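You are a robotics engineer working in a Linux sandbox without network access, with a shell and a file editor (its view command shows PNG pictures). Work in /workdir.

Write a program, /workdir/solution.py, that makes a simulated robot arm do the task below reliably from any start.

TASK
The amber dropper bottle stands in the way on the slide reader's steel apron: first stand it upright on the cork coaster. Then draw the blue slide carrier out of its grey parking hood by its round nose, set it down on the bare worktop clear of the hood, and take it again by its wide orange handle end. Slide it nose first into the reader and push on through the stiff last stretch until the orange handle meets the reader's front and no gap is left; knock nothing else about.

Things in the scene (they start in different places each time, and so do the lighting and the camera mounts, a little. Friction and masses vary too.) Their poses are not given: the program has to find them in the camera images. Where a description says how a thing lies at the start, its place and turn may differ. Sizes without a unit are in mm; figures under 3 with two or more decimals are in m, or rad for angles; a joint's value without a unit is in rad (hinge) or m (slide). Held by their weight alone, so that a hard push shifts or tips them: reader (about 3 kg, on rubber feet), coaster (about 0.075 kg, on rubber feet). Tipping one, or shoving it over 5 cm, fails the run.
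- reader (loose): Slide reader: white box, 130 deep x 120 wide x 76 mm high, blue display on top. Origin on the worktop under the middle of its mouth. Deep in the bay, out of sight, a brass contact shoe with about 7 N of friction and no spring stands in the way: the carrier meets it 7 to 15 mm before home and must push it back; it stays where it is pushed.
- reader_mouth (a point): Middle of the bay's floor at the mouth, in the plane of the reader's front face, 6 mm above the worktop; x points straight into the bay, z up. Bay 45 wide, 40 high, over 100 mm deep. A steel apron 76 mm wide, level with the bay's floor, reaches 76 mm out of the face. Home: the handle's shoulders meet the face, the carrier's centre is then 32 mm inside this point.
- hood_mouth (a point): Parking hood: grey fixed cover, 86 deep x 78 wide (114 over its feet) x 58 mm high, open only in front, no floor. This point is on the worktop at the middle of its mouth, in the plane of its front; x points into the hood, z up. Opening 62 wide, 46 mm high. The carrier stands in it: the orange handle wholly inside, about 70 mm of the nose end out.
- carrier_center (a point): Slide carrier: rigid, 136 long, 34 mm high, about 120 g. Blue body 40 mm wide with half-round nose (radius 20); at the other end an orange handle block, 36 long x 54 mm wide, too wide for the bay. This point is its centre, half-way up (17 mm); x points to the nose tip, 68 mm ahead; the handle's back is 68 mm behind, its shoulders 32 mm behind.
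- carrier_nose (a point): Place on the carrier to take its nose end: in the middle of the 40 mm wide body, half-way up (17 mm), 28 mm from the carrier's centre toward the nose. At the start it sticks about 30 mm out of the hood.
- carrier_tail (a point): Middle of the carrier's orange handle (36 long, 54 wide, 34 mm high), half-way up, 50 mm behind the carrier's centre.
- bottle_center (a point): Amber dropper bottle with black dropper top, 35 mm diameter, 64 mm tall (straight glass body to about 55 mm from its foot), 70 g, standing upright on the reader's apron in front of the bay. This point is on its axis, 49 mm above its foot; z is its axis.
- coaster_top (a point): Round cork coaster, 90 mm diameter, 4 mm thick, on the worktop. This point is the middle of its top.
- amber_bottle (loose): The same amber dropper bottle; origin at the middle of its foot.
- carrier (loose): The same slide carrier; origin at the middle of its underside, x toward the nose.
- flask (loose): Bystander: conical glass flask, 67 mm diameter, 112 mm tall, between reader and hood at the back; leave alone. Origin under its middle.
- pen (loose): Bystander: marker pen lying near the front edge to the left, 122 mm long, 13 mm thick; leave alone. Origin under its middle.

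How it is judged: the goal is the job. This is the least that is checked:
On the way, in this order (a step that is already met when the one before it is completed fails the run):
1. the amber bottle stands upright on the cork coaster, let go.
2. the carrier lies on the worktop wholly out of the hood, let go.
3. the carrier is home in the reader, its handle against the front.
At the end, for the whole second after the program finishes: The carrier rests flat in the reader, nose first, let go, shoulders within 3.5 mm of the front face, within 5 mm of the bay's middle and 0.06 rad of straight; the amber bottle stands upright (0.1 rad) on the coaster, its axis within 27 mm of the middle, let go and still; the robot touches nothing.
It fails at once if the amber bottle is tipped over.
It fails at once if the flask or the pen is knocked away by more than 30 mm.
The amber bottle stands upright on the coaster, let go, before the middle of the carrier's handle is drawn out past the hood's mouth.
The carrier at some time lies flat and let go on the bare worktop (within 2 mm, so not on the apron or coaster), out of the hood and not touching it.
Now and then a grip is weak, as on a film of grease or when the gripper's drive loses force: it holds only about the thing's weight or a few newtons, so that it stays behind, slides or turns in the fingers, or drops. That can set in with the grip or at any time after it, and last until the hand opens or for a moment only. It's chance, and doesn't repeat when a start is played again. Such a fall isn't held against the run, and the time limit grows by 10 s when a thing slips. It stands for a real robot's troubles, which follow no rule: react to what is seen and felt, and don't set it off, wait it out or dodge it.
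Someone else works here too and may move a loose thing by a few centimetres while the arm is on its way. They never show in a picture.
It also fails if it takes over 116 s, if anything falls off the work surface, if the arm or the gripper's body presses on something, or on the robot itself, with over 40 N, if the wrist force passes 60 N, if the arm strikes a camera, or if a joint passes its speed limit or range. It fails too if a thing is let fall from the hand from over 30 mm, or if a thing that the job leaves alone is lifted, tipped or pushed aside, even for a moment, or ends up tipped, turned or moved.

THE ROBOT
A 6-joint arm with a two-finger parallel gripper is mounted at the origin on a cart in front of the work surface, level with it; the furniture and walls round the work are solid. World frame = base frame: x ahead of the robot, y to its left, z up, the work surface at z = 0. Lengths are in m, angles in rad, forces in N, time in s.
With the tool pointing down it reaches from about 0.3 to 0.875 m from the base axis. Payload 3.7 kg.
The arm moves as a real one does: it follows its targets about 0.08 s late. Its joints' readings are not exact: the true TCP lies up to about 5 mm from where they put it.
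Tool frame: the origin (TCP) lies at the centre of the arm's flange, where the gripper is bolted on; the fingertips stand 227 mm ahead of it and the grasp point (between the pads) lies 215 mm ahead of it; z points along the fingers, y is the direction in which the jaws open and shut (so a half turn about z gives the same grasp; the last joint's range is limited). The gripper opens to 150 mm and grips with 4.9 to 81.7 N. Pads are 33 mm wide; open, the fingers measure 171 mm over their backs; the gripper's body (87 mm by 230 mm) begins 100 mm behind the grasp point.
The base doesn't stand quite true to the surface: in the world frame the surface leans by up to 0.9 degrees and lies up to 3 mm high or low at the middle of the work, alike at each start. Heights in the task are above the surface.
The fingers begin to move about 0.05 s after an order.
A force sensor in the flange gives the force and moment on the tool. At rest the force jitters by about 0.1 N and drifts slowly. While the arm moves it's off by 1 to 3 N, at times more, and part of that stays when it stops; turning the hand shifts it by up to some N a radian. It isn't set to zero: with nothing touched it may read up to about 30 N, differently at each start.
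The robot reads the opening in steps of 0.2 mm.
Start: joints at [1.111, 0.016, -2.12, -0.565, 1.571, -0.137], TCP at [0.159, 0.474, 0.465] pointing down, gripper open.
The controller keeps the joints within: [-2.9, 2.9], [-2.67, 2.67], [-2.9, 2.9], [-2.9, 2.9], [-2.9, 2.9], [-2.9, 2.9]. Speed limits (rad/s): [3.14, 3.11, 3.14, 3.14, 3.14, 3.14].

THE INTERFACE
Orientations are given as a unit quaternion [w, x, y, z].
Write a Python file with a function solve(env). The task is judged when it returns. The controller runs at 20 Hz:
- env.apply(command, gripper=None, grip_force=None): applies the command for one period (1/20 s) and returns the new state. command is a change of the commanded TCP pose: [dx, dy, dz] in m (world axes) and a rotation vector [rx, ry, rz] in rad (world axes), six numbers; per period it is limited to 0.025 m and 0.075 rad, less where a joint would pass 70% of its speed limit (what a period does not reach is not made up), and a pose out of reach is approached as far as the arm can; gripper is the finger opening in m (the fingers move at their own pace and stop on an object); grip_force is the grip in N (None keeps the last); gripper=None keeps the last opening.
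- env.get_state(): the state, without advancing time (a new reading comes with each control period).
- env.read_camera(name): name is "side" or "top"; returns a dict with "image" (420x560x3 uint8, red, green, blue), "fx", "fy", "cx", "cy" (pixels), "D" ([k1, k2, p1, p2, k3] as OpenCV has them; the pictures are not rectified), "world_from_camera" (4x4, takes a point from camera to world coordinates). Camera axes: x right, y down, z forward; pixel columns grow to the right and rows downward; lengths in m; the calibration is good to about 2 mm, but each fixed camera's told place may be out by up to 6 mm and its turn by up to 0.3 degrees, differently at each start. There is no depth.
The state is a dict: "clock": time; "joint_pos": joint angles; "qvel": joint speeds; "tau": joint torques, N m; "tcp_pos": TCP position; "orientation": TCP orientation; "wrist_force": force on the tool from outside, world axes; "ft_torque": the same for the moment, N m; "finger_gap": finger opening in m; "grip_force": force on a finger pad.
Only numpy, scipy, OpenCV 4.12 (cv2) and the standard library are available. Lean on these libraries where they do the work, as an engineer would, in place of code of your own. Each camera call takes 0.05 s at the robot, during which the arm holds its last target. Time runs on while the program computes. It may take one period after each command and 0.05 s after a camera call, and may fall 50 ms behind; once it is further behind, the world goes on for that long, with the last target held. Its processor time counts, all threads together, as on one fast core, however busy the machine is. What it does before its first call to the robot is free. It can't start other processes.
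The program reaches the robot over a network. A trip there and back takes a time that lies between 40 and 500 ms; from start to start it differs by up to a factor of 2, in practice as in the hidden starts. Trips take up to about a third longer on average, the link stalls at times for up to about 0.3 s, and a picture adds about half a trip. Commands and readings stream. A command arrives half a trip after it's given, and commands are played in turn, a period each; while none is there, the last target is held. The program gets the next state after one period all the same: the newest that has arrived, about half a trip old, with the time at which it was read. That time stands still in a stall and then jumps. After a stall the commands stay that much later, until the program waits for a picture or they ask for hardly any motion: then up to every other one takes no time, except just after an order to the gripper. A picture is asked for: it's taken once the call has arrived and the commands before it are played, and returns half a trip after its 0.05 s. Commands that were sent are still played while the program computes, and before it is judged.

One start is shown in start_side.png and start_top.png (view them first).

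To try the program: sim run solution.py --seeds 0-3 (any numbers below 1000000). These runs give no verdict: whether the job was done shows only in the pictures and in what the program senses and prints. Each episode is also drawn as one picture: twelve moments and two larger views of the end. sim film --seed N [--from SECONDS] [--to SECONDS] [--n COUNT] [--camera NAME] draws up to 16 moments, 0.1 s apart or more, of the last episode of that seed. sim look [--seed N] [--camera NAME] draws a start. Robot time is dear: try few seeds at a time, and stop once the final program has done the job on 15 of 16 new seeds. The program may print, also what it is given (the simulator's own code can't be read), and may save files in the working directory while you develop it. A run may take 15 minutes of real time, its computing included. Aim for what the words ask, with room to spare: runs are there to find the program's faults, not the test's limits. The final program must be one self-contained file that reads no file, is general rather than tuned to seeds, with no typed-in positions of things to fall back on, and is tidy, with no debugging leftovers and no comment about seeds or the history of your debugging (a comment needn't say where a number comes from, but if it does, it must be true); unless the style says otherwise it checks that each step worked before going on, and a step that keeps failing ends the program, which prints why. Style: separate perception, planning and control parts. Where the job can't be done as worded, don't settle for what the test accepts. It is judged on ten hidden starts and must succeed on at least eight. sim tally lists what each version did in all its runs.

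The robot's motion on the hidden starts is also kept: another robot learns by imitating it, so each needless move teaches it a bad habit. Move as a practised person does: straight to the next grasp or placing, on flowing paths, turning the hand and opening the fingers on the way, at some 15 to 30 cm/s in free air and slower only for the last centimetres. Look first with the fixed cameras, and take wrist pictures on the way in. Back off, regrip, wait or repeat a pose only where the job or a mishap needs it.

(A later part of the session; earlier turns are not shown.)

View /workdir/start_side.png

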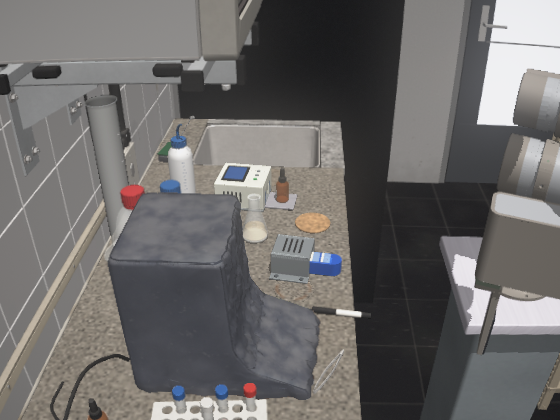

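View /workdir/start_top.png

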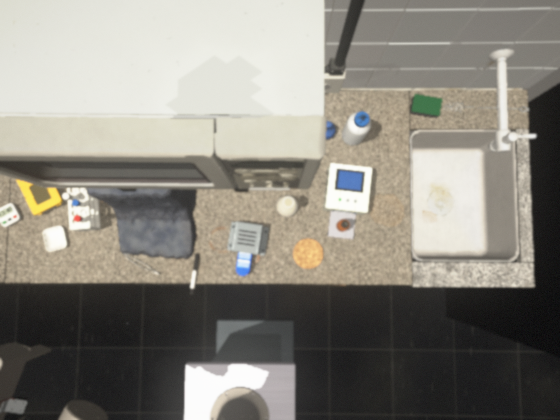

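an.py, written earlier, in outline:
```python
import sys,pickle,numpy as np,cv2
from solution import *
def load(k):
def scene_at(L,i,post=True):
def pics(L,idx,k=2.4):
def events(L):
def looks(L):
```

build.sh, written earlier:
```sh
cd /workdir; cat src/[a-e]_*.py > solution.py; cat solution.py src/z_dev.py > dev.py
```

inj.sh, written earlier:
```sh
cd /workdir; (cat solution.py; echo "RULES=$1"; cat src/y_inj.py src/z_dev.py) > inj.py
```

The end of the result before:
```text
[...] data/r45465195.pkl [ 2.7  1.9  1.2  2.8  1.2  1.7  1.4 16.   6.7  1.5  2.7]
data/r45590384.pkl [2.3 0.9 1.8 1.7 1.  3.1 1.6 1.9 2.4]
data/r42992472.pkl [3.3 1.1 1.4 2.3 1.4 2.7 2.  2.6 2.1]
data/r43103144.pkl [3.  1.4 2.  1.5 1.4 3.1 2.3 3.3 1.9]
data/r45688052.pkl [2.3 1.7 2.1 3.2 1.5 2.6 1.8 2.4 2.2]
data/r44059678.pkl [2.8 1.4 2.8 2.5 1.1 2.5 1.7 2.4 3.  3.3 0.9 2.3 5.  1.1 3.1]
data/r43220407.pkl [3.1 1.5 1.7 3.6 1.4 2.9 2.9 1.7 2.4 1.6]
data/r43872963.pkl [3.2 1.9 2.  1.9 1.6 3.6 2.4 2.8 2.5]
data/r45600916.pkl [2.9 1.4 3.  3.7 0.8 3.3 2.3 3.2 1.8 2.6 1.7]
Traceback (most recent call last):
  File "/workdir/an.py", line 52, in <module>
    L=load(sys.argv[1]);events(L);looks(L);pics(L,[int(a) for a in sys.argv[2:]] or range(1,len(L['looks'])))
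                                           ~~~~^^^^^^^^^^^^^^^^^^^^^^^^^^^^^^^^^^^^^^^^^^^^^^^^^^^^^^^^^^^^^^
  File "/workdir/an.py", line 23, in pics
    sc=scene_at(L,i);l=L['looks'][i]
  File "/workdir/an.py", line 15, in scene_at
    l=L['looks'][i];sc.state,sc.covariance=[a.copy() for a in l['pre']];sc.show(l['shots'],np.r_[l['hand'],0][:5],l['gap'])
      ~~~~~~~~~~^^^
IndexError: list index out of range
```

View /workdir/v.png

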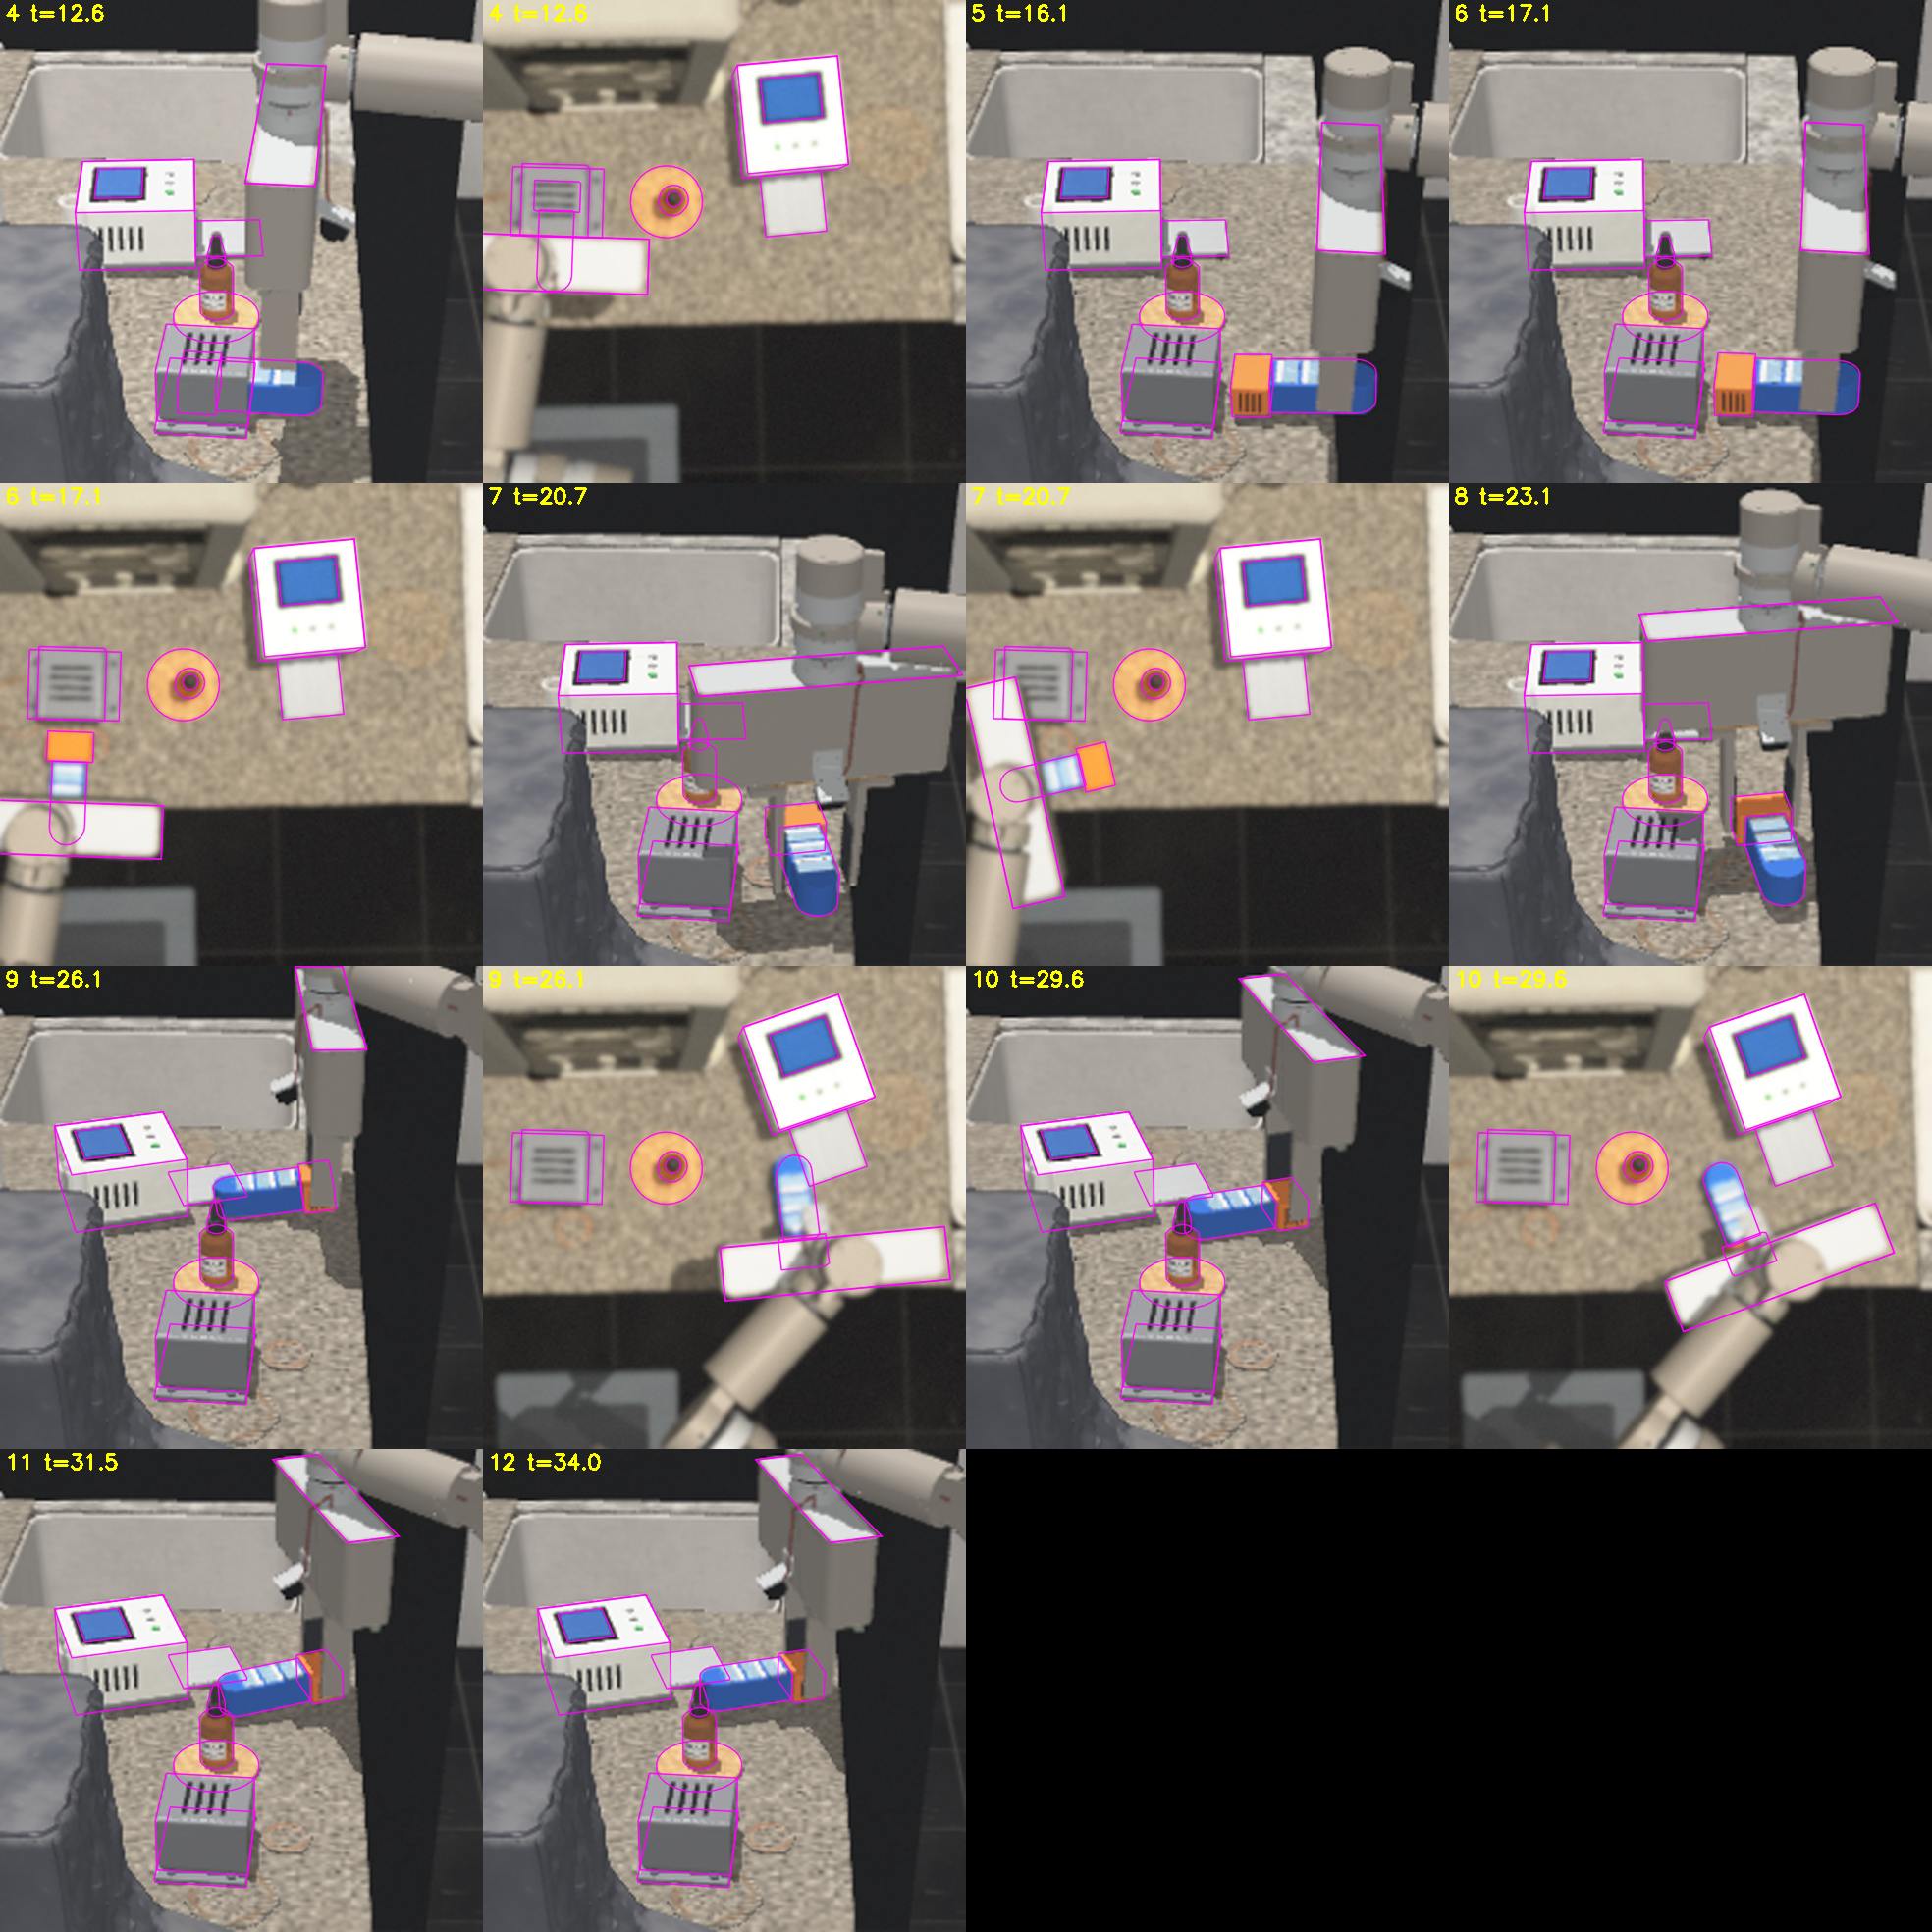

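```bash
cd /workdir; python3 -c "
from an import *
import glob,itertools
for f in glob.glob('data/r*.pkl'):
    L=load(f[6:14]);S=L['steps'];out=''
    ev=L['ev']
    for k,e in enumerate(ev):
        if e[0]=='take':
            end=next((x[3] for x in ev[k:] if x[0]=='release'),len(S))
            g=[round(s[2]['grip_force']/2)*2 for s in S[e[4]-1:end]]
            out+=' | '+' '.join('%dx%d'%(a,len(list(b))) for a,b in itertools.groupby(g))
    print(f[6:14],out)
    sc=Scene();print('     pitch',np.array([l['post'][sc.slot['carrier']][4]*1e3 for l in L['looks'] if l.get('held')=='carrier']))
"
```

```text
44352868  | 16x1 14x3 12x1 10x1 8x46 | 22x69 | 22x140
     pitch [ -1.3  -5.5 -10.3]
42859320  | 14x45 16x1 | 22x72 | 22x27 6x1 0x3 22x86
     pitch [ -7.6  -6.  184.3 -21.8 -20.1]
43096043  | 16x1 14x43 16x3 | 22x10 4x3 2x1 0x19 | 22x65 | 22x134 | 22x26 | 22x24 | 22x25 | 22x26
     pitch [-194.6    4.8  -11.8    4.1]
45482487  | 16x1 14x38 16x1 14x1 | 22x71 | 22x13 12x1 22x132
     pitch [ 4.   2.4 -1.8]
45465195  | 16x1 14x20 4x14 | 22x11 12x1 10x11 22x43 | 22x8 10x27 22x36 | 22x17 | 22x106
     pitch [-64.  -31.7  -4.  138.5  61.1  -1.7  -6.1]
45590384  | 16x2 14x2 6x1 2x12 | 16x1 14x48 16x2 | 22x96 | 22x114
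     pitch [  0.3 -15.8  -8.7]
42992472  | 16x1 14x50 16x2 | 22x72 | 22x124
     pitch [-0.9 -5.  -5.2]
43103144  | 16x1 14x6 16x4 14x2 16x1 14x2 16x3 14x3 16x3 14x1 16x2 14x2 16x1 14x3 16x3 14x1 16x1 14x1 16x1 14x2 16x1 14x1 16x1 14x2 16x1 | 22x77 | 22x131
     pitch [-2. -9. -2.]
45688052  | 14x59 16x2 | 22x96 | 22x115
     pitch [ 0.4 -1.3 -5.3]
44059678  | 16x6 14x40 16x3 | 22x65 | 22x140 | 22x15 | 22x15
     pitch [ 8.9 -0.7 -0.7]
43220407  | 14x61 | 20x1 22x91 | 22x117
     pitch [-4.2 13.1  4.9]
43872963  | 16x1 14x56 | 22x90 | 22x128
     pitch [ 4.  -8.7 -2.9]
45600916  | 14x58 | 22x79 | 22x29 4x3 0x29 2x6 0x5 | 22x103
     pitch [ -4.3 -13.5 132.4   0.1   0.6]
```

```bash
cd /workdir && wc -l src/*.py && cat src/a_head.py src/d_ctrl.py
```

```bash
cd /workdir && cat src/e_job.py
```

```bash
cd /workdir && cat src/c_plan.py; cat build.sh inj.sh src/z_dev.py; cat an.py
```

```bash
cd /workdir && cat src/b_perc.py
```

```text
  115 src/a_head.py
  435 src/b_perc.py
  274 src/c_plan.py
  182 src/d_ctrl.py
  332 src/e_job.py
   22 src/y_inj.py
   36 src/z_dev.py
 1396 total
"""Clear the slide reader's apron, then move the slide carrier from its hood into the reader.

Parts: geometry, perception (Scene), planning (Terrain and the plan_* functions),
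control (Arm) and the job itself (Job).

All work is done in the worktop frame: the robot's frame levelled to the worktop.
A thing's pose is (x, y, z, yaw, pitch) of the middle of its underside (of its mouth for
reader and hood). The hand's pose is (x, y, z, yaw) of its grasp point, fingers down;
where room is short it also leans about the axis along which its jaws close.
"""
from collections import Counter, namedtuple

import cv2
import numpy as np
from scipy import ndimage
from scipy.spatial.transform import Rotation

cv2.setNumThreads(1)

# ======================================================================================
# Geometry
# ======================================================================================

DEBUG = False
PERIOD = 0.05
TCP_TO_GRASP = 0.215
FINGERTIP = 0.012               # beyond the grasp point
PAD_HALF_WIDTH = 0.0165
FINGER_THICKNESS = 0.0105
PALM = 0.100                    # behind the grasp point
SHOULDER_OFFSET = 0.0682        # of the tool axis from the arm's plane
WRIST_RANGE = 2.84              # of the last joint, a little inside its limit

APRON_TOP = 0.006
COASTER_TOP = 0.004
CARRIER_TIP = 0.068             # from its centre to either end
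CARRIER_SHOULDER = -0.032
NOSE_OUT_OF_HOOD = 0.070
FLASK_HEIGHT = 0.112

WORK_AREA = ((0.33, 0.80), (-0.55, 0.25))      # x and y limits of all searching

# The worktop's lean and height in the robot's frame are the same at each start.
WORLD_FROM_WORKTOP = np.eye(4)
WORLD_FROM_WORKTOP[:3, :3] = Rotation.from_rotvec([0.0, -0.008, 0.0]).as_matrix()
WORLD_FROM_WORKTOP[2, 3] = -0.0036
WORKTOP_FROM_WORLD = np.linalg.inv(WORLD_FROM_WORKTOP)


class Failure(Exception):
    """The job cannot go on; the message says why."""


def wrap(angle):
    return (angle + np.pi) % (2 * np.pi) - np.pi


def heading(yaw):
    return np.array([np.cos(yaw), np.sin(yaw)])


def rotation(yaw, pitch=0.0):
    c, s, cp, sp = np.cos(yaw), np.sin(yaw), np.cos(pitch), np.sin(pitch)
    return np.array([[c * cp, -s, c * sp], [s * cp, c, s * sp], [-sp, 0.0, cp]])


def to_worktop(pose, points):
    return np.asarray(points) @ rotation(*pose[3:]).T + pose[:3]


def to_local(pose, points):
    return (np.asarray(points) - pose[:3]) @ rotation(*pose[3:])


def shifted(pose, ahead=0.0, left=0.0, up=0.0):
    """The pose moved along its own level axes."""
    pose = np.array(pose, float)
    pose[:3] += rotation(pose[3]) @ [ahead, left, up]
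    return pose


def rectangle(x0, x1, half_width):
    return np.array([[x0, -half_width], [x1, -half_width], [x1, half_width], [x0, half_width]])


def circle(radius, count=20):
    return radius * heading(np.linspace(0, 2 * np.pi, count, endpoint=False)).T


def nosed(x0):
    """Outline of the carrier's blue body from x0 to its round tip."""
    arc = 0.020 * heading(np.linspace(-np.pi / 2, np.pi / 2, 11)).T + [CARRIER_TIP - 0.020, 0]
    return np.vstack([[x0, -0.020], arc, [x0, 0.020]])


def prism(outline, *heights):
    return np.vstack([np.c_[outline, np.full(len(outline), z)] for z in heights])


def spaced(outline, step=0.025):
    """Points along a closed outline, no farther apart than the step."""
    return np.vstack([np.linspace(a, b, int(np.linalg.norm(b - a) / step) + 1, endpoint=False)
                      for a, b in zip(outline, np.roll(outline, -1, axis=0))])


CARRIER_OUTLINE = spaced(np.array([[-0.068, -0.027], [-0.032, -0.027], [0.060, -0.018], [0.068, 0.0],
                                   [0.060, 0.018], [-0.032, 0.027], [-0.068, 0.027]]))
UNDERSIDES = {"carrier": prism(CARRIER_OUTLINE, 0.0), "bottle": prism(circle(0.0175, 8), 0.0)}


def arm_azimuth(xy):
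    """The first joint's angle with the hand at xy."""
    x, y = np.asarray(xy)[..., 0], np.asarray(xy)[..., 1]
    return np.arctan2(y, x) - np.arcsin(SHOULDER_OFFSET / np.hypot(x, y))


# ======================================================================================
# Control
# ======================================================================================

FREE_SPEED = 0.28
CARRY_SPEED = 0.20
NEAR_SPEED = 0.06       # over the last centimetres
TURN_SPEED = 1.35


class Mishap(Exception):
    """A step went wrong in a way that another try can mend."""


class Arm:
    """Streams hand poses to the robot, and reads its senses in the worktop frame."""

    def __init__(self, env):
        self.env = env
        self.state = env.get_state()
        self.position, self.attitude = np.array(self.state["tcp_pos"]), self.measured_attitude()
        tcp = WORKTOP_FROM_WORLD @ np.r_[self.position, 1]
        x_axis = self.attitude.apply([1, 0, 0])
        self.pose = np.r_[tcp[:2], tcp[2] - TCP_TO_GRASP, np.arctan2(x_axis[1], x_axis[0])]
        self.lean = 0.0
        self.fresh = True
        self.opening = self.gap
        self.grip = BOTTLE_GRASP.force
        self.held_width = None
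        self.readings = [self.raw_force()]
        self.zero = self.readings[0]

    @property
    def gap(self):
        return self.state["finger_gap"]

    def measured_attitude(self):
        return Rotation.from_quat(np.roll(self.state["orientation"], -1))

    def measured_point(self):
        point = self.state["tcp_pos"] + self.measured_attitude().apply([0, 0, TCP_TO_GRASP])
        return (WORKTOP_FROM_WORLD @ np.r_[point, 1])[:3]

    def raw_force(self):
        return self.measured_attitude().inv().apply(self.state["wrist_force"])

    def tare(self):
        """Take the recent readings as zero; the sensor's offset turns with the hand."""
        self.zero = np.median(self.readings, axis=0)

    def force(self):
        return WORKTOP_FROM_WORLD[:3, :3] @ self.measured_attitude().apply(self.readings[-1] - self.zero)

    def step(self, pose=None):
        """Command a hand pose for one period."""
        if pose is not None:
            self.pose = np.array(pose, float)
        axes = rotation(self.pose[3], self.lean)
        position = (WORLD_FROM_WORKTOP @ np.r_[self.pose[:3] + TCP_TO_GRASP * axes[:, 2], 1])[:3]
        attitude = Rotation.from_matrix(WORLD_FROM_WORKTOP[:3, :3] @ axes @ np.diag([1, -1, -1]))
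        command = np.r_[position - self.position, (attitude * self.attitude.inv()).as_rotvec()]
        self.position, self.attitude = position, attitude
        clock = self.state["clock"]
        self.state = self.env.apply(command, gripper=self.opening, grip_force=self.grip)
        self.fresh = self.state["clock"] > clock        # not so while the link stalls
        self.readings = self.readings[-4:] + [self.raw_force()]

    def shoot(self, cameras):
        shots = {name: self.env.read_camera(name) for name in cameras}
        self.state = self.env.get_state()
        self.readings = self.readings[-1:] + [self.raw_force()] * 2
        return shots

    def lost_grip(self):
        return self.held_width is not None and abs(self.gap - self.held_width) > 0.005

    def grip_is_weak(self):
        return self.held_width is not None and self.state["grip_force"] < 0.3 * self.grip

    def brake(self, velocity):
        for share in (0.7, 0.4, 0.15):
            self.step(self.pose + share * velocity)

    def follow(self, way, speed, slow_end=0.0, mind_grip=False):
        """Flow through the poses, slowing for the last `slow_end` metres.

        A pose may have the hand's lean as a fifth entry; without one the lean is kept.
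        """
        rows = [np.r_[self.pose, self.lean]]
        for pose in way:
            rows.append(np.r_[pose, rows[-1][4]][:5])
        way = np.array(rows)
        moves = np.diff(way, axis=0)
        lengths = np.linalg.norm(moves[:, :3], axis=1)
        turns = np.hypot(moves[:, 3], 2 * moves[:, 4])
        times = np.r_[0, np.cumsum(np.maximum(lengths / speed, turns / TURN_SPEED) + 1e-6)]
        left = np.r_[np.cumsum(lengths[::-1])[::-1], 0]
        slow_from = np.interp(-slow_end, -left, times) if slow_end else times[-1]
        slow_for = max(min(slow_end, left[0]) / NEAR_SPEED, times[-1] - slow_from)
        ticks = np.arange(PERIOD, slow_from + slow_for + PERIOD, PERIOD)
        ticks = np.interp(ticks, [0, slow_from, slow_from + slow_for + 1e-6], [0, slow_from, times[-1]])
        poses = np.column_stack([np.interp(ticks, times, way[:, axis]) for axis in range(5)])
        window = np.hanning(10 if left[0] > 0.04 else 6)[1:-1]
        padded = np.vstack([[way[0]] * (len(window) - 1), poses, [way[-1]] * (len(window) - 1)])
        smooth = np.column_stack([np.convolve(column, window / window.sum(), "valid") for column in padded.T])
        for count, pose in enumerate(smooth):
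            velocity, self.lean = pose[:4] - self.pose, pose[4]
            self.step(pose[:4])
            if self.lost_grip():
                self.brake(velocity)
                raise Mishap("it slipped out of the fingers")
            if mind_grip and self.grip_is_weak():
                self.brake(velocity)
                raise Mishap("the grip has lost its force")
            if count > 10 and np.linalg.norm(self.readings[-1] - self.readings[0]) > 12:
                self.brake(velocity / 2)
                raise Mishap("the hand met something on its way")

    def take(self, grasp):
        """Close the fingers gently, and check that they hold something of the right width."""
        self.grip = grasp.force
        while self.opening > grasp.width - 0.004:
            self.opening -= 0.005
            self.step()
        self.opening = grasp.width - 0.02
        for _ in range(20):
            self.step()
            if self.state["grip_force"] > 0.6 * grasp.force:
                break
        if abs(self.gap - grasp.width) > 0.004:
            self.release(grasp.opening)
            raise Mishap(f"the fingers did not close on the {grasp.thing}")
        self.held_width = grasp.width

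    def release(self, opening):
        self.held_width, self.opening = None, opening
        for _ in range(4):
            self.step()

    def touch_down(self, lowest):
        """Creep down until the held thing stands, then take the pressure off it."""
        self.tare()
        while self.pose[2] > lowest:
            self.step(self.pose - [0, 0, 0.007 * PERIOD * self.fresh, 0])
            if self.force()[2] > 2.5:
                self.step(np.r_[self.pose[:2], self.measured_point()[2], self.pose[3]])
                return

    def slide(self, direction, distance, speed_at, force_limit, line_up=np.zeros(4), rise=0.0):
        """Move level along a line, yielding to sideways and vertical forces.

        `speed_at` gives the speed for the distance still to go. The pose change `line_up`
        is blended into the first centimetre and `rise` into the last two. Returns the
        distance that was left if the resistance passes the limit, and otherwise None.
        """
        ahead = np.r_[direction, 0.0]
        line_up = line_up - np.r_[ahead * (line_up[:3] @ ahead), 0]
        goal = self.pose[:3] @ ahead + distance

        def blend(to_go):
            return (line_up * np.clip((distance - to_go) / 0.010, 0, 1)
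                    + [0, 0, rise * np.clip(1 - to_go / 0.020, 0, 1), 0])

        self.tare()
        speed, to_go = 0.0, distance
        while to_go > 1e-5:
            force = self.force()
            resistance = -force @ ahead
            if self.lost_grip():
                raise Mishap("it slipped out of the fingers")
            if resistance > force_limit:
                return goal - self.measured_point() @ ahead
            across = force + resistance * ahead
            give = np.clip(0.00025 * (across - np.clip(across, -2.0, 2.0)), -0.006, 0.006)
            speed = min(speed_at(to_go), speed + 0.02, np.sqrt(0.5 * to_go), to_go / PERIOD)
            if speed < 0.025 and not self.fresh:        # never creep toward a contact unfelt
                speed = 0.0
            before, to_go = to_go, to_go - speed * PERIOD
            self.step(self.pose + np.r_[(speed * ahead + give) * PERIOD, 0] + blend(to_go) - blend(before))
        return None
```

```text

# ======================================================================================
# The job
# ======================================================================================

BOTH = ("side", "top")
SIDE = ("side",)
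LOOSE = ("reader", "coaster", "bottle", "carrier")
TRIES = 5


class Job:
    """Runs whichever step is still open, checks it, and recovers from mishaps."""

    def __init__(self, env):
        self.arm = Arm(env)
        self.scene = Scene()
        self.grasp = None           # how the hand holds something now
        self.in_hand = None         # that thing's pose in the hand's frame
        self.unparked = False
        self.seated = False         # the handle was felt to meet the reader's front
        self.looks = 0

    # ---- what has been achieved ---------------------------------------------------------

    def bottle_on_coaster(self):
        offset = np.linalg.norm(self.scene["bottle"][:2] - self.scene["coaster"][:2])
        return offset < 0.018 and self.grasp is not BOTTLE_GRASP

    def carrier_depth_in(self, name):
        """How far the carrier reaches past the reader's or the hood's mouth."""
        points = to_local(self.scene[name], to_worktop(self.scene["carrier"], UNDERSIDES["carrier"]))
        return points[(np.abs(points[:, 1]) < 0.035) & (points[:, 0] < 0.11), 0].max(initial=-np.inf)

    def carrier_lies_free(self):
        below = self.scene.support(to_worktop(self.scene["carrier"], UNDERSIDES["carrier"]))
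        return not below.any() and self.carrier_depth_in("hood") < -0.004

    def carrier_home(self):
        carrier, reader = self.scene["carrier"], self.scene["reader"]
        ahead, left, _ = to_local(reader, to_worktop(carrier, [CARRIER_SHOULDER, 0.0, 0.017]))
        return self.seated and -0.0015 < ahead < 0.005 and abs(left) < 0.005 and abs(wrap(carrier[3] - reader[3])) < 0.06

    # ---- looking ------------------------------------------------------------------------

    def held_pose(self):
        return np.r_[to_worktop(self.arm.pose, self.in_hand[:3]), self.arm.pose[3] + self.in_hand[3], self.in_hand[4]]

    def note_hold(self):
        """Note where the held thing is seen to be in the hand; the fingers centre and straighten it."""
        pose = self.scene[self.grasp.thing]
        ahead, _, up = to_local(self.arm.pose, pose[:3])
        self.in_hand = np.array([ahead, 0.0, up, np.pi * round((pose[3] - self.arm.pose[3]) / np.pi), pose[4]])

    def take_pictures(self, cameras):
        self.scene.show(self.arm.shoot(cameras), np.r_[self.arm.pose, self.arm.lean], self.arm.gap)

    def look(self, cameras=BOTH, lost=None):
        """Bring the scene up to date: things may have been moved, or have slipped in the hand."""
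        scene, held = self.scene, self.grasp and self.grasp.thing
        self.take_pictures(cameras)
        if held:
            scene.place(held, self.held_pose())
        for name in LOOSE:
            if name == held:
                scene.find_in_hand(held, self.held_pose(), self.arm.pose)
            elif lost and name == lost[0]:
                scene.find_near(*lost)
            else:
                scene.track(name)
            if name == "coaster":
                scene.discount_cork()
        scene.refine(scene.known, (4, 3, 2) if self.looks else (7, 5, 3, 2))
        self.looks += 1

    def holds_well(self, cameras):
        """Look, and tell whether the held thing has neither slid down nor swung."""
        expected, before = self.held_pose(), self.in_hand
        self.look(cameras)
        self.note_hold()
        underside = UNDERSIDES[self.grasp.thing]
        sag = (to_worktop(expected, underside) - to_worktop(self.held_pose(), underside))[:, 2].max()
        if sag < 0.006:             # then the grasp tells its height better than the picture
            self.in_hand[[2, 4]] = before[[2, 4]]
        return sag < 0.006

    # ---- moving -------------------------------------------------------------------------

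    def travel(self, goal, slow_end=0.0, then=(), lean=None):
        """Go to a hand pose, clear of everything, and flow on through the poses in `then`."""
        held = self.grasp and self.grasp.thing
        load = to_local(self.arm.pose, to_worktop(self.held_pose(), UNDERSIDES[held])) if held else None
        gap = self.grasp.width if held else self.arm.opening
        leans = self.arm.lean, self.arm.lean if lean is None else lean
        way, _ = plan_route(Terrain(self.scene, held), self.arm.pose, goal, gap, load, leans)
        self.arm.follow([*way, *then], CARRY_SPEED if held else FREE_SPEED, slow_end,
                        mind_grip=not self.arm.grip_is_weak())

    def hand_for(self, pose, near_yaw):
        """The hand pose that brings the held thing to the given pose."""
        yaw = near_yaw + wrap(pose[3] - self.in_hand[3] - near_yaw)
        return np.r_[pose[:3] - rotation(yaw) @ self.in_hand[:3], yaw]

    def pick(self, grasp, target, hover):
        """Come above a grasp, look once more, go down and take it. `target` gives the hand pose."""
        arm = self.arm
        arm.opening = grasp.opening
        goal, lean = plan_lean(Terrain(self.scene, grasp.thing), target(), grasp.opening)
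        _, left, up = to_local(arm.pose, goal[:3])
        if abs(left) < 0.006 and abs(up) < 0.012 and abs(goal[3] - arm.pose[3]) < 0.08:
            arm.follow([np.r_[goal, lean]], 0.18, slow_end=0.008)       # the open fingers already straddle it
        else:
            for _ in range(3):
                self.travel(shifted(goal, up=hover), lean=lean)
                self.look()
                goal, lean = plan_lean(Terrain(self.scene, grasp.thing), target(), grasp.opening)
                if np.linalg.norm(goal[:2] - arm.pose[:2]) < 0.015 and abs(goal[3] - arm.pose[3]) < 0.3:
                    break
            else:
                raise Mishap(f"the {grasp.thing} does not stay in one place")
            if grasp.thing == "carrier" and not self.bottle_on_coaster():
                raise Mishap("the bottle is no longer on the coaster")
            if not Terrain(self.scene, grasp.thing, caution=0.0).has_room(goal, grasp.opening, lean):
                raise Mishap(f"there is no room for the hand at the {grasp.thing}")
            arm.follow([np.r_[shifted(goal, up=0.75 * hover), lean], goal], 0.15, slow_end=0.012)
        arm.take(grasp)
        self.grasp = grasp
        self.note_hold()

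    def lift_off(self):
        """Lift the thing a little and check the grip; a weak one is given up on the spot."""
        start, in_hand = self.arm.pose, self.in_hand
        self.arm.follow([shifted(start, up=0.015)], 0.08)
        if self.arm.grip_is_weak() or not self.holds_well(SIDE):
            self.arm.follow([start], NEAR_SPEED)
            self.in_hand = in_hand
            self.let_go()
            raise Mishap("the grip was too weak to lift it")

    def let_go(self):
        name = self.grasp.thing
        self.scene.place(name, self.scene.settled(name, self.held_pose()), (0.004, 0.0015, 0.001, 0.015, 0.004))
        self.arm.release(self.grasp.opening)
        self.grasp = None

    def withdraw(self, lost=None):
        """Lift the open hand away, far enough for both cameras to see what it left."""
        pose = self.arm.pose
        back = -0.07 * pose[:2] / np.linalg.norm(pose[:2])
        self.arm.follow([shifted(pose, up=max(0.11 - pose[2], 0)), np.r_[pose[:2] + back, max(0.14, pose[2]), pose[3]]], 0.2)
        self.look(lost=lost)

    # ---- the three steps ----------------------------------------------------------------

    def move_bottle(self):
        scene, arm = self.scene, self.arm

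        def target():
            return plan_bottle_pose(Terrain(scene, "bottle", caution=0.7), scene["bottle"][:3], scene["reader"][3])

        def on_coaster(yaw):
            return self.hand_for(np.r_[scene["coaster"][:2], COASTER_TOP, yaw + self.in_hand[3]], yaw)

        if not self.grasp:
            self.pick(BOTTLE_GRASP, target, hover=0.085)
            self.lift_off()
        yaw = plan_bottle_pose(Terrain(scene, "bottle"), np.r_[scene["coaster"][:2], COASTER_TOP],
                               (arm.pose[3] + scene["hood"][3]) / 2)[3]
        self.travel(shifted(on_coaster(yaw), up=CLEARANCE))
        self.look(SIDE)
        goal = on_coaster(yaw)
        if np.linalg.norm(goal[:2] - arm.pose[:2]) > 0.015:
            raise Mishap("the coaster has been moved")
        arm.follow([np.r_[goal[:2], (arm.pose[2] + goal[2]) / 2, yaw], shifted(goal, up=0.0015)], NEAR_SPEED)
        arm.touch_down(goal[2] - 0.004)
        self.let_go()

    def unpark_carrier(self):
        scene, arm = self.scene, self.arm

        def target():
            return grasp_pose(scene["carrier"], NOSE_GRASP, arm.pose[3])

        self.pick(NOSE_GRASP, target, hover=0.065)
        distance = self.carrier_depth_in("hood") + 0.016
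        if distance > 0:
            arm.follow([shifted(arm.pose, up=0.004)], NEAR_SPEED)
            if arm.slide(-heading(scene["hood"][3]), distance, lambda _: 0.11, 15.0, rise=0.006) is not None:
                raise Mishap("the carrier sticks in the hood")
            if arm.grip_is_weak() or not self.holds_well(SIDE) or self.carrier_depth_in("hood") > -0.008:
                raise Mishap("the carrier has slipped in the fingers")
        else:
            self.lift_off()
        self.lay_carrier_down()
        if not self.unparked:
            raise Mishap("the carrier does not lie free on the worktop")

    def lay_carrier_down(self, onward=1.0):
        """Lay the held carrier on bare worktop. If it hangs askew, its low end lands first."""
        scene, held = self.scene, self.held_pose()
        lever = to_local(held, self.arm.pose[:3])
        level = np.r_[self.arm.pose[:3] - rotation(held[3]) @ lever, held[3], 0.0]
        goal = plan_rest(Terrain(scene, "carrier"), self.arm.pose, self.arm.lean, level,
                         carrier_in_reader(scene["reader"], -ENTRY_GAP), onward)
        goal[2] = max(lever[2], 0.004 - hand_probes(0.0, self.arm.lean)[:, 2].min())
        arm_of_swing = lever - [np.sign(held[4]) * CARRIER_TIP, 0, 0]
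        yaw = goal[3] + self.in_hand[3]
        swing = [goal + np.r_[(rotation(yaw, pitch) - rotation(yaw)) @ arm_of_swing + [0, 0, 0.0015], 0]
                 for pitch in np.linspace(held[4], 0, 8)]
        self.travel(swing[0], slow_end=0.015 + np.linalg.norm(swing[-1] - swing[0]), then=swing[1:])
        self.in_hand = np.r_[-rotation(self.in_hand[3]) @ lever, self.in_hand[3], 0.0]
        self.arm.touch_down(goal[2] - 0.003)
        self.let_go()
        self.look()
        self.unparked = self.carrier_lies_free()

    def load_carrier(self):
        scene, arm = self.scene, self.arm

        def entry(gap=ENTRY_GAP):
            return carrier_in_reader(scene["reader"], -gap)

        def target():
            take = grasp_pose(scene["carrier"], HANDLE_GRASP, arm.pose[3])
            return plan_handovers(take[None], scene["carrier"][3], entry())[0][0]

        if self.carrier_depth_in("reader") < 0.0:
            room = Terrain(scene, "carrier", caution=0.0).has_room(target(), HANDLE_GRASP.opening)
            if not room or abs(scene["carrier"][4]) > 0.02:
                self.unparked = False       # it has to be laid down properly first
                return
        self.pick(HANDLE_GRASP, target, hover=0.05)
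        if self.carrier_depth_in("reader") < 0.0:
            final_yaw = plan_handovers(arm.pose[None], scene["carrier"][3], entry())[1][0, 3]
            self.lift_off()
            for _ in range(3):
                self.travel(self.hand_for(entry(), final_yaw), slow_end=0.012)
                if not self.holds_well(BOTH):
                    raise Mishap("the carrier has slipped in the fingers")
                goal = self.hand_for(entry(), final_yaw)
                if np.linalg.norm(goal[:2] - arm.pose[:2]) < 0.012:
                    break
            else:
                raise Mishap("the reader does not stay in one place")
            self.push_home(self.hand_for(entry(ENTRY_GAP - 0.008), final_yaw))
        else:
            arm.follow([shifted(arm.pose, up=ENTRY_LIFT / 2)], NEAR_SPEED)
            self.push_home(arm.pose)
        self.let_go()
        self.withdraw()
        if not self.carrier_home():
            raise Mishap("a gap is left between the handle and the reader")

    def push_home(self, start):
        """Slide the carrier in from the hand pose `start`, until the handle is felt to meet the front."""
        reader, overtravel = self.scene["reader"], 0.006
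        depth = to_local(reader, to_worktop(self.held_pose(), [CARRIER_TIP, 0.0, 0.0]))[0]

        def speed_at(to_go):
            return np.interp(to_go - overtravel, [0.0015, 0.005, 0.017, 0.030, 0.070, 0.085],
                             [0.005, 0.018, 0.024, 0.09, 0.09, 0.04])

        short_by = self.arm.slide(heading(reader[3]), HOME_DEPTH - depth + overtravel, speed_at, 14.0,
                                  line_up=start - self.arm.pose)
        self.scene.place("reader", reader, (0.002, 0.0015, 0.001, 0.01, 0.002))     # it may have been nudged
        if short_by is not None and short_by > overtravel + 0.02:
            self.arm.slide(-heading(reader[3]), HOME_DEPTH + ENTRY_GAP - short_by, lambda _: 0.06, 20.0)
            raise Mishap("the carrier jams on its way into the reader")
        self.seated = short_by is not None

    # ---- mishaps ------------------------------------------------------------------------

    def recover(self):
        """Leave a slipped thing standing safely and seen, so that the step can start afresh."""
        arm = self.arm
        if not self.grasp:
            return
        firm = not arm.lost_grip() and self.holds_well(BOTH) and not arm.grip_is_weak()
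        if arm.lost_grip():
            lost = self.grasp.thing, self.held_pose()[:2]
            self.let_go()
            self.withdraw(lost)
            self.unparked = self.unparked or self.carrier_lies_free()
        elif self.grasp.thing == "bottle":
            if not firm:
                self.put_down_at(plan_footing(self.scene, self.held_pose()))
        elif max(self.carrier_depth_in("hood"), self.carrier_depth_in("reader")) > -0.006:
            self.put_down_at(self.held_pose())
            self.look()
        else:
            self.lay_carrier_down(onward=0.1)

    def put_down_at(self, pose):
        """Lower the held thing, by the shortest way, to a place at or next to where it hangs."""
        goal = self.hand_for(pose, self.arm.pose[3])
        goal[2] = self.scene.settled(self.grasp.thing, pose)[2] + self.grasp.up + PAD_HALF_WIDTH * abs(self.arm.lean)
        self.arm.follow([np.r_[goal[:2], self.arm.pose[2], goal[3]], shifted(goal, up=0.001)], NEAR_SPEED)
        self.let_go()

    def next_step(self):
        if not self.bottle_on_coaster():
            return self.move_bottle
        if not self.unparked:
            return self.unpark_carrier
        if not self.carrier_home():
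            return self.load_carrier
        return None

    def run(self):
        self.take_pictures(BOTH)
        self.scene.survey()
        tries = Counter()
        while step := self.next_step():
            tries[step] += 1
            if tries[step] > TRIES:
                raise Failure(f"{step.__name__} did not work in {TRIES} tries")
            for action in (step, self.recover, self.recover, self.recover):
                try:
                    action()
                    break
                except Mishap as mishap:
                    print(f"{action.__name__}: {mishap}")
            else:
                raise Failure("one mishap follows another")


def solve(env):
    try:
        Job(env).run()
        print("Done: the bottle is on the coaster and the carrier is home.")
    except Failure as failure:
        print(f"Stopped: {failure}.")
```

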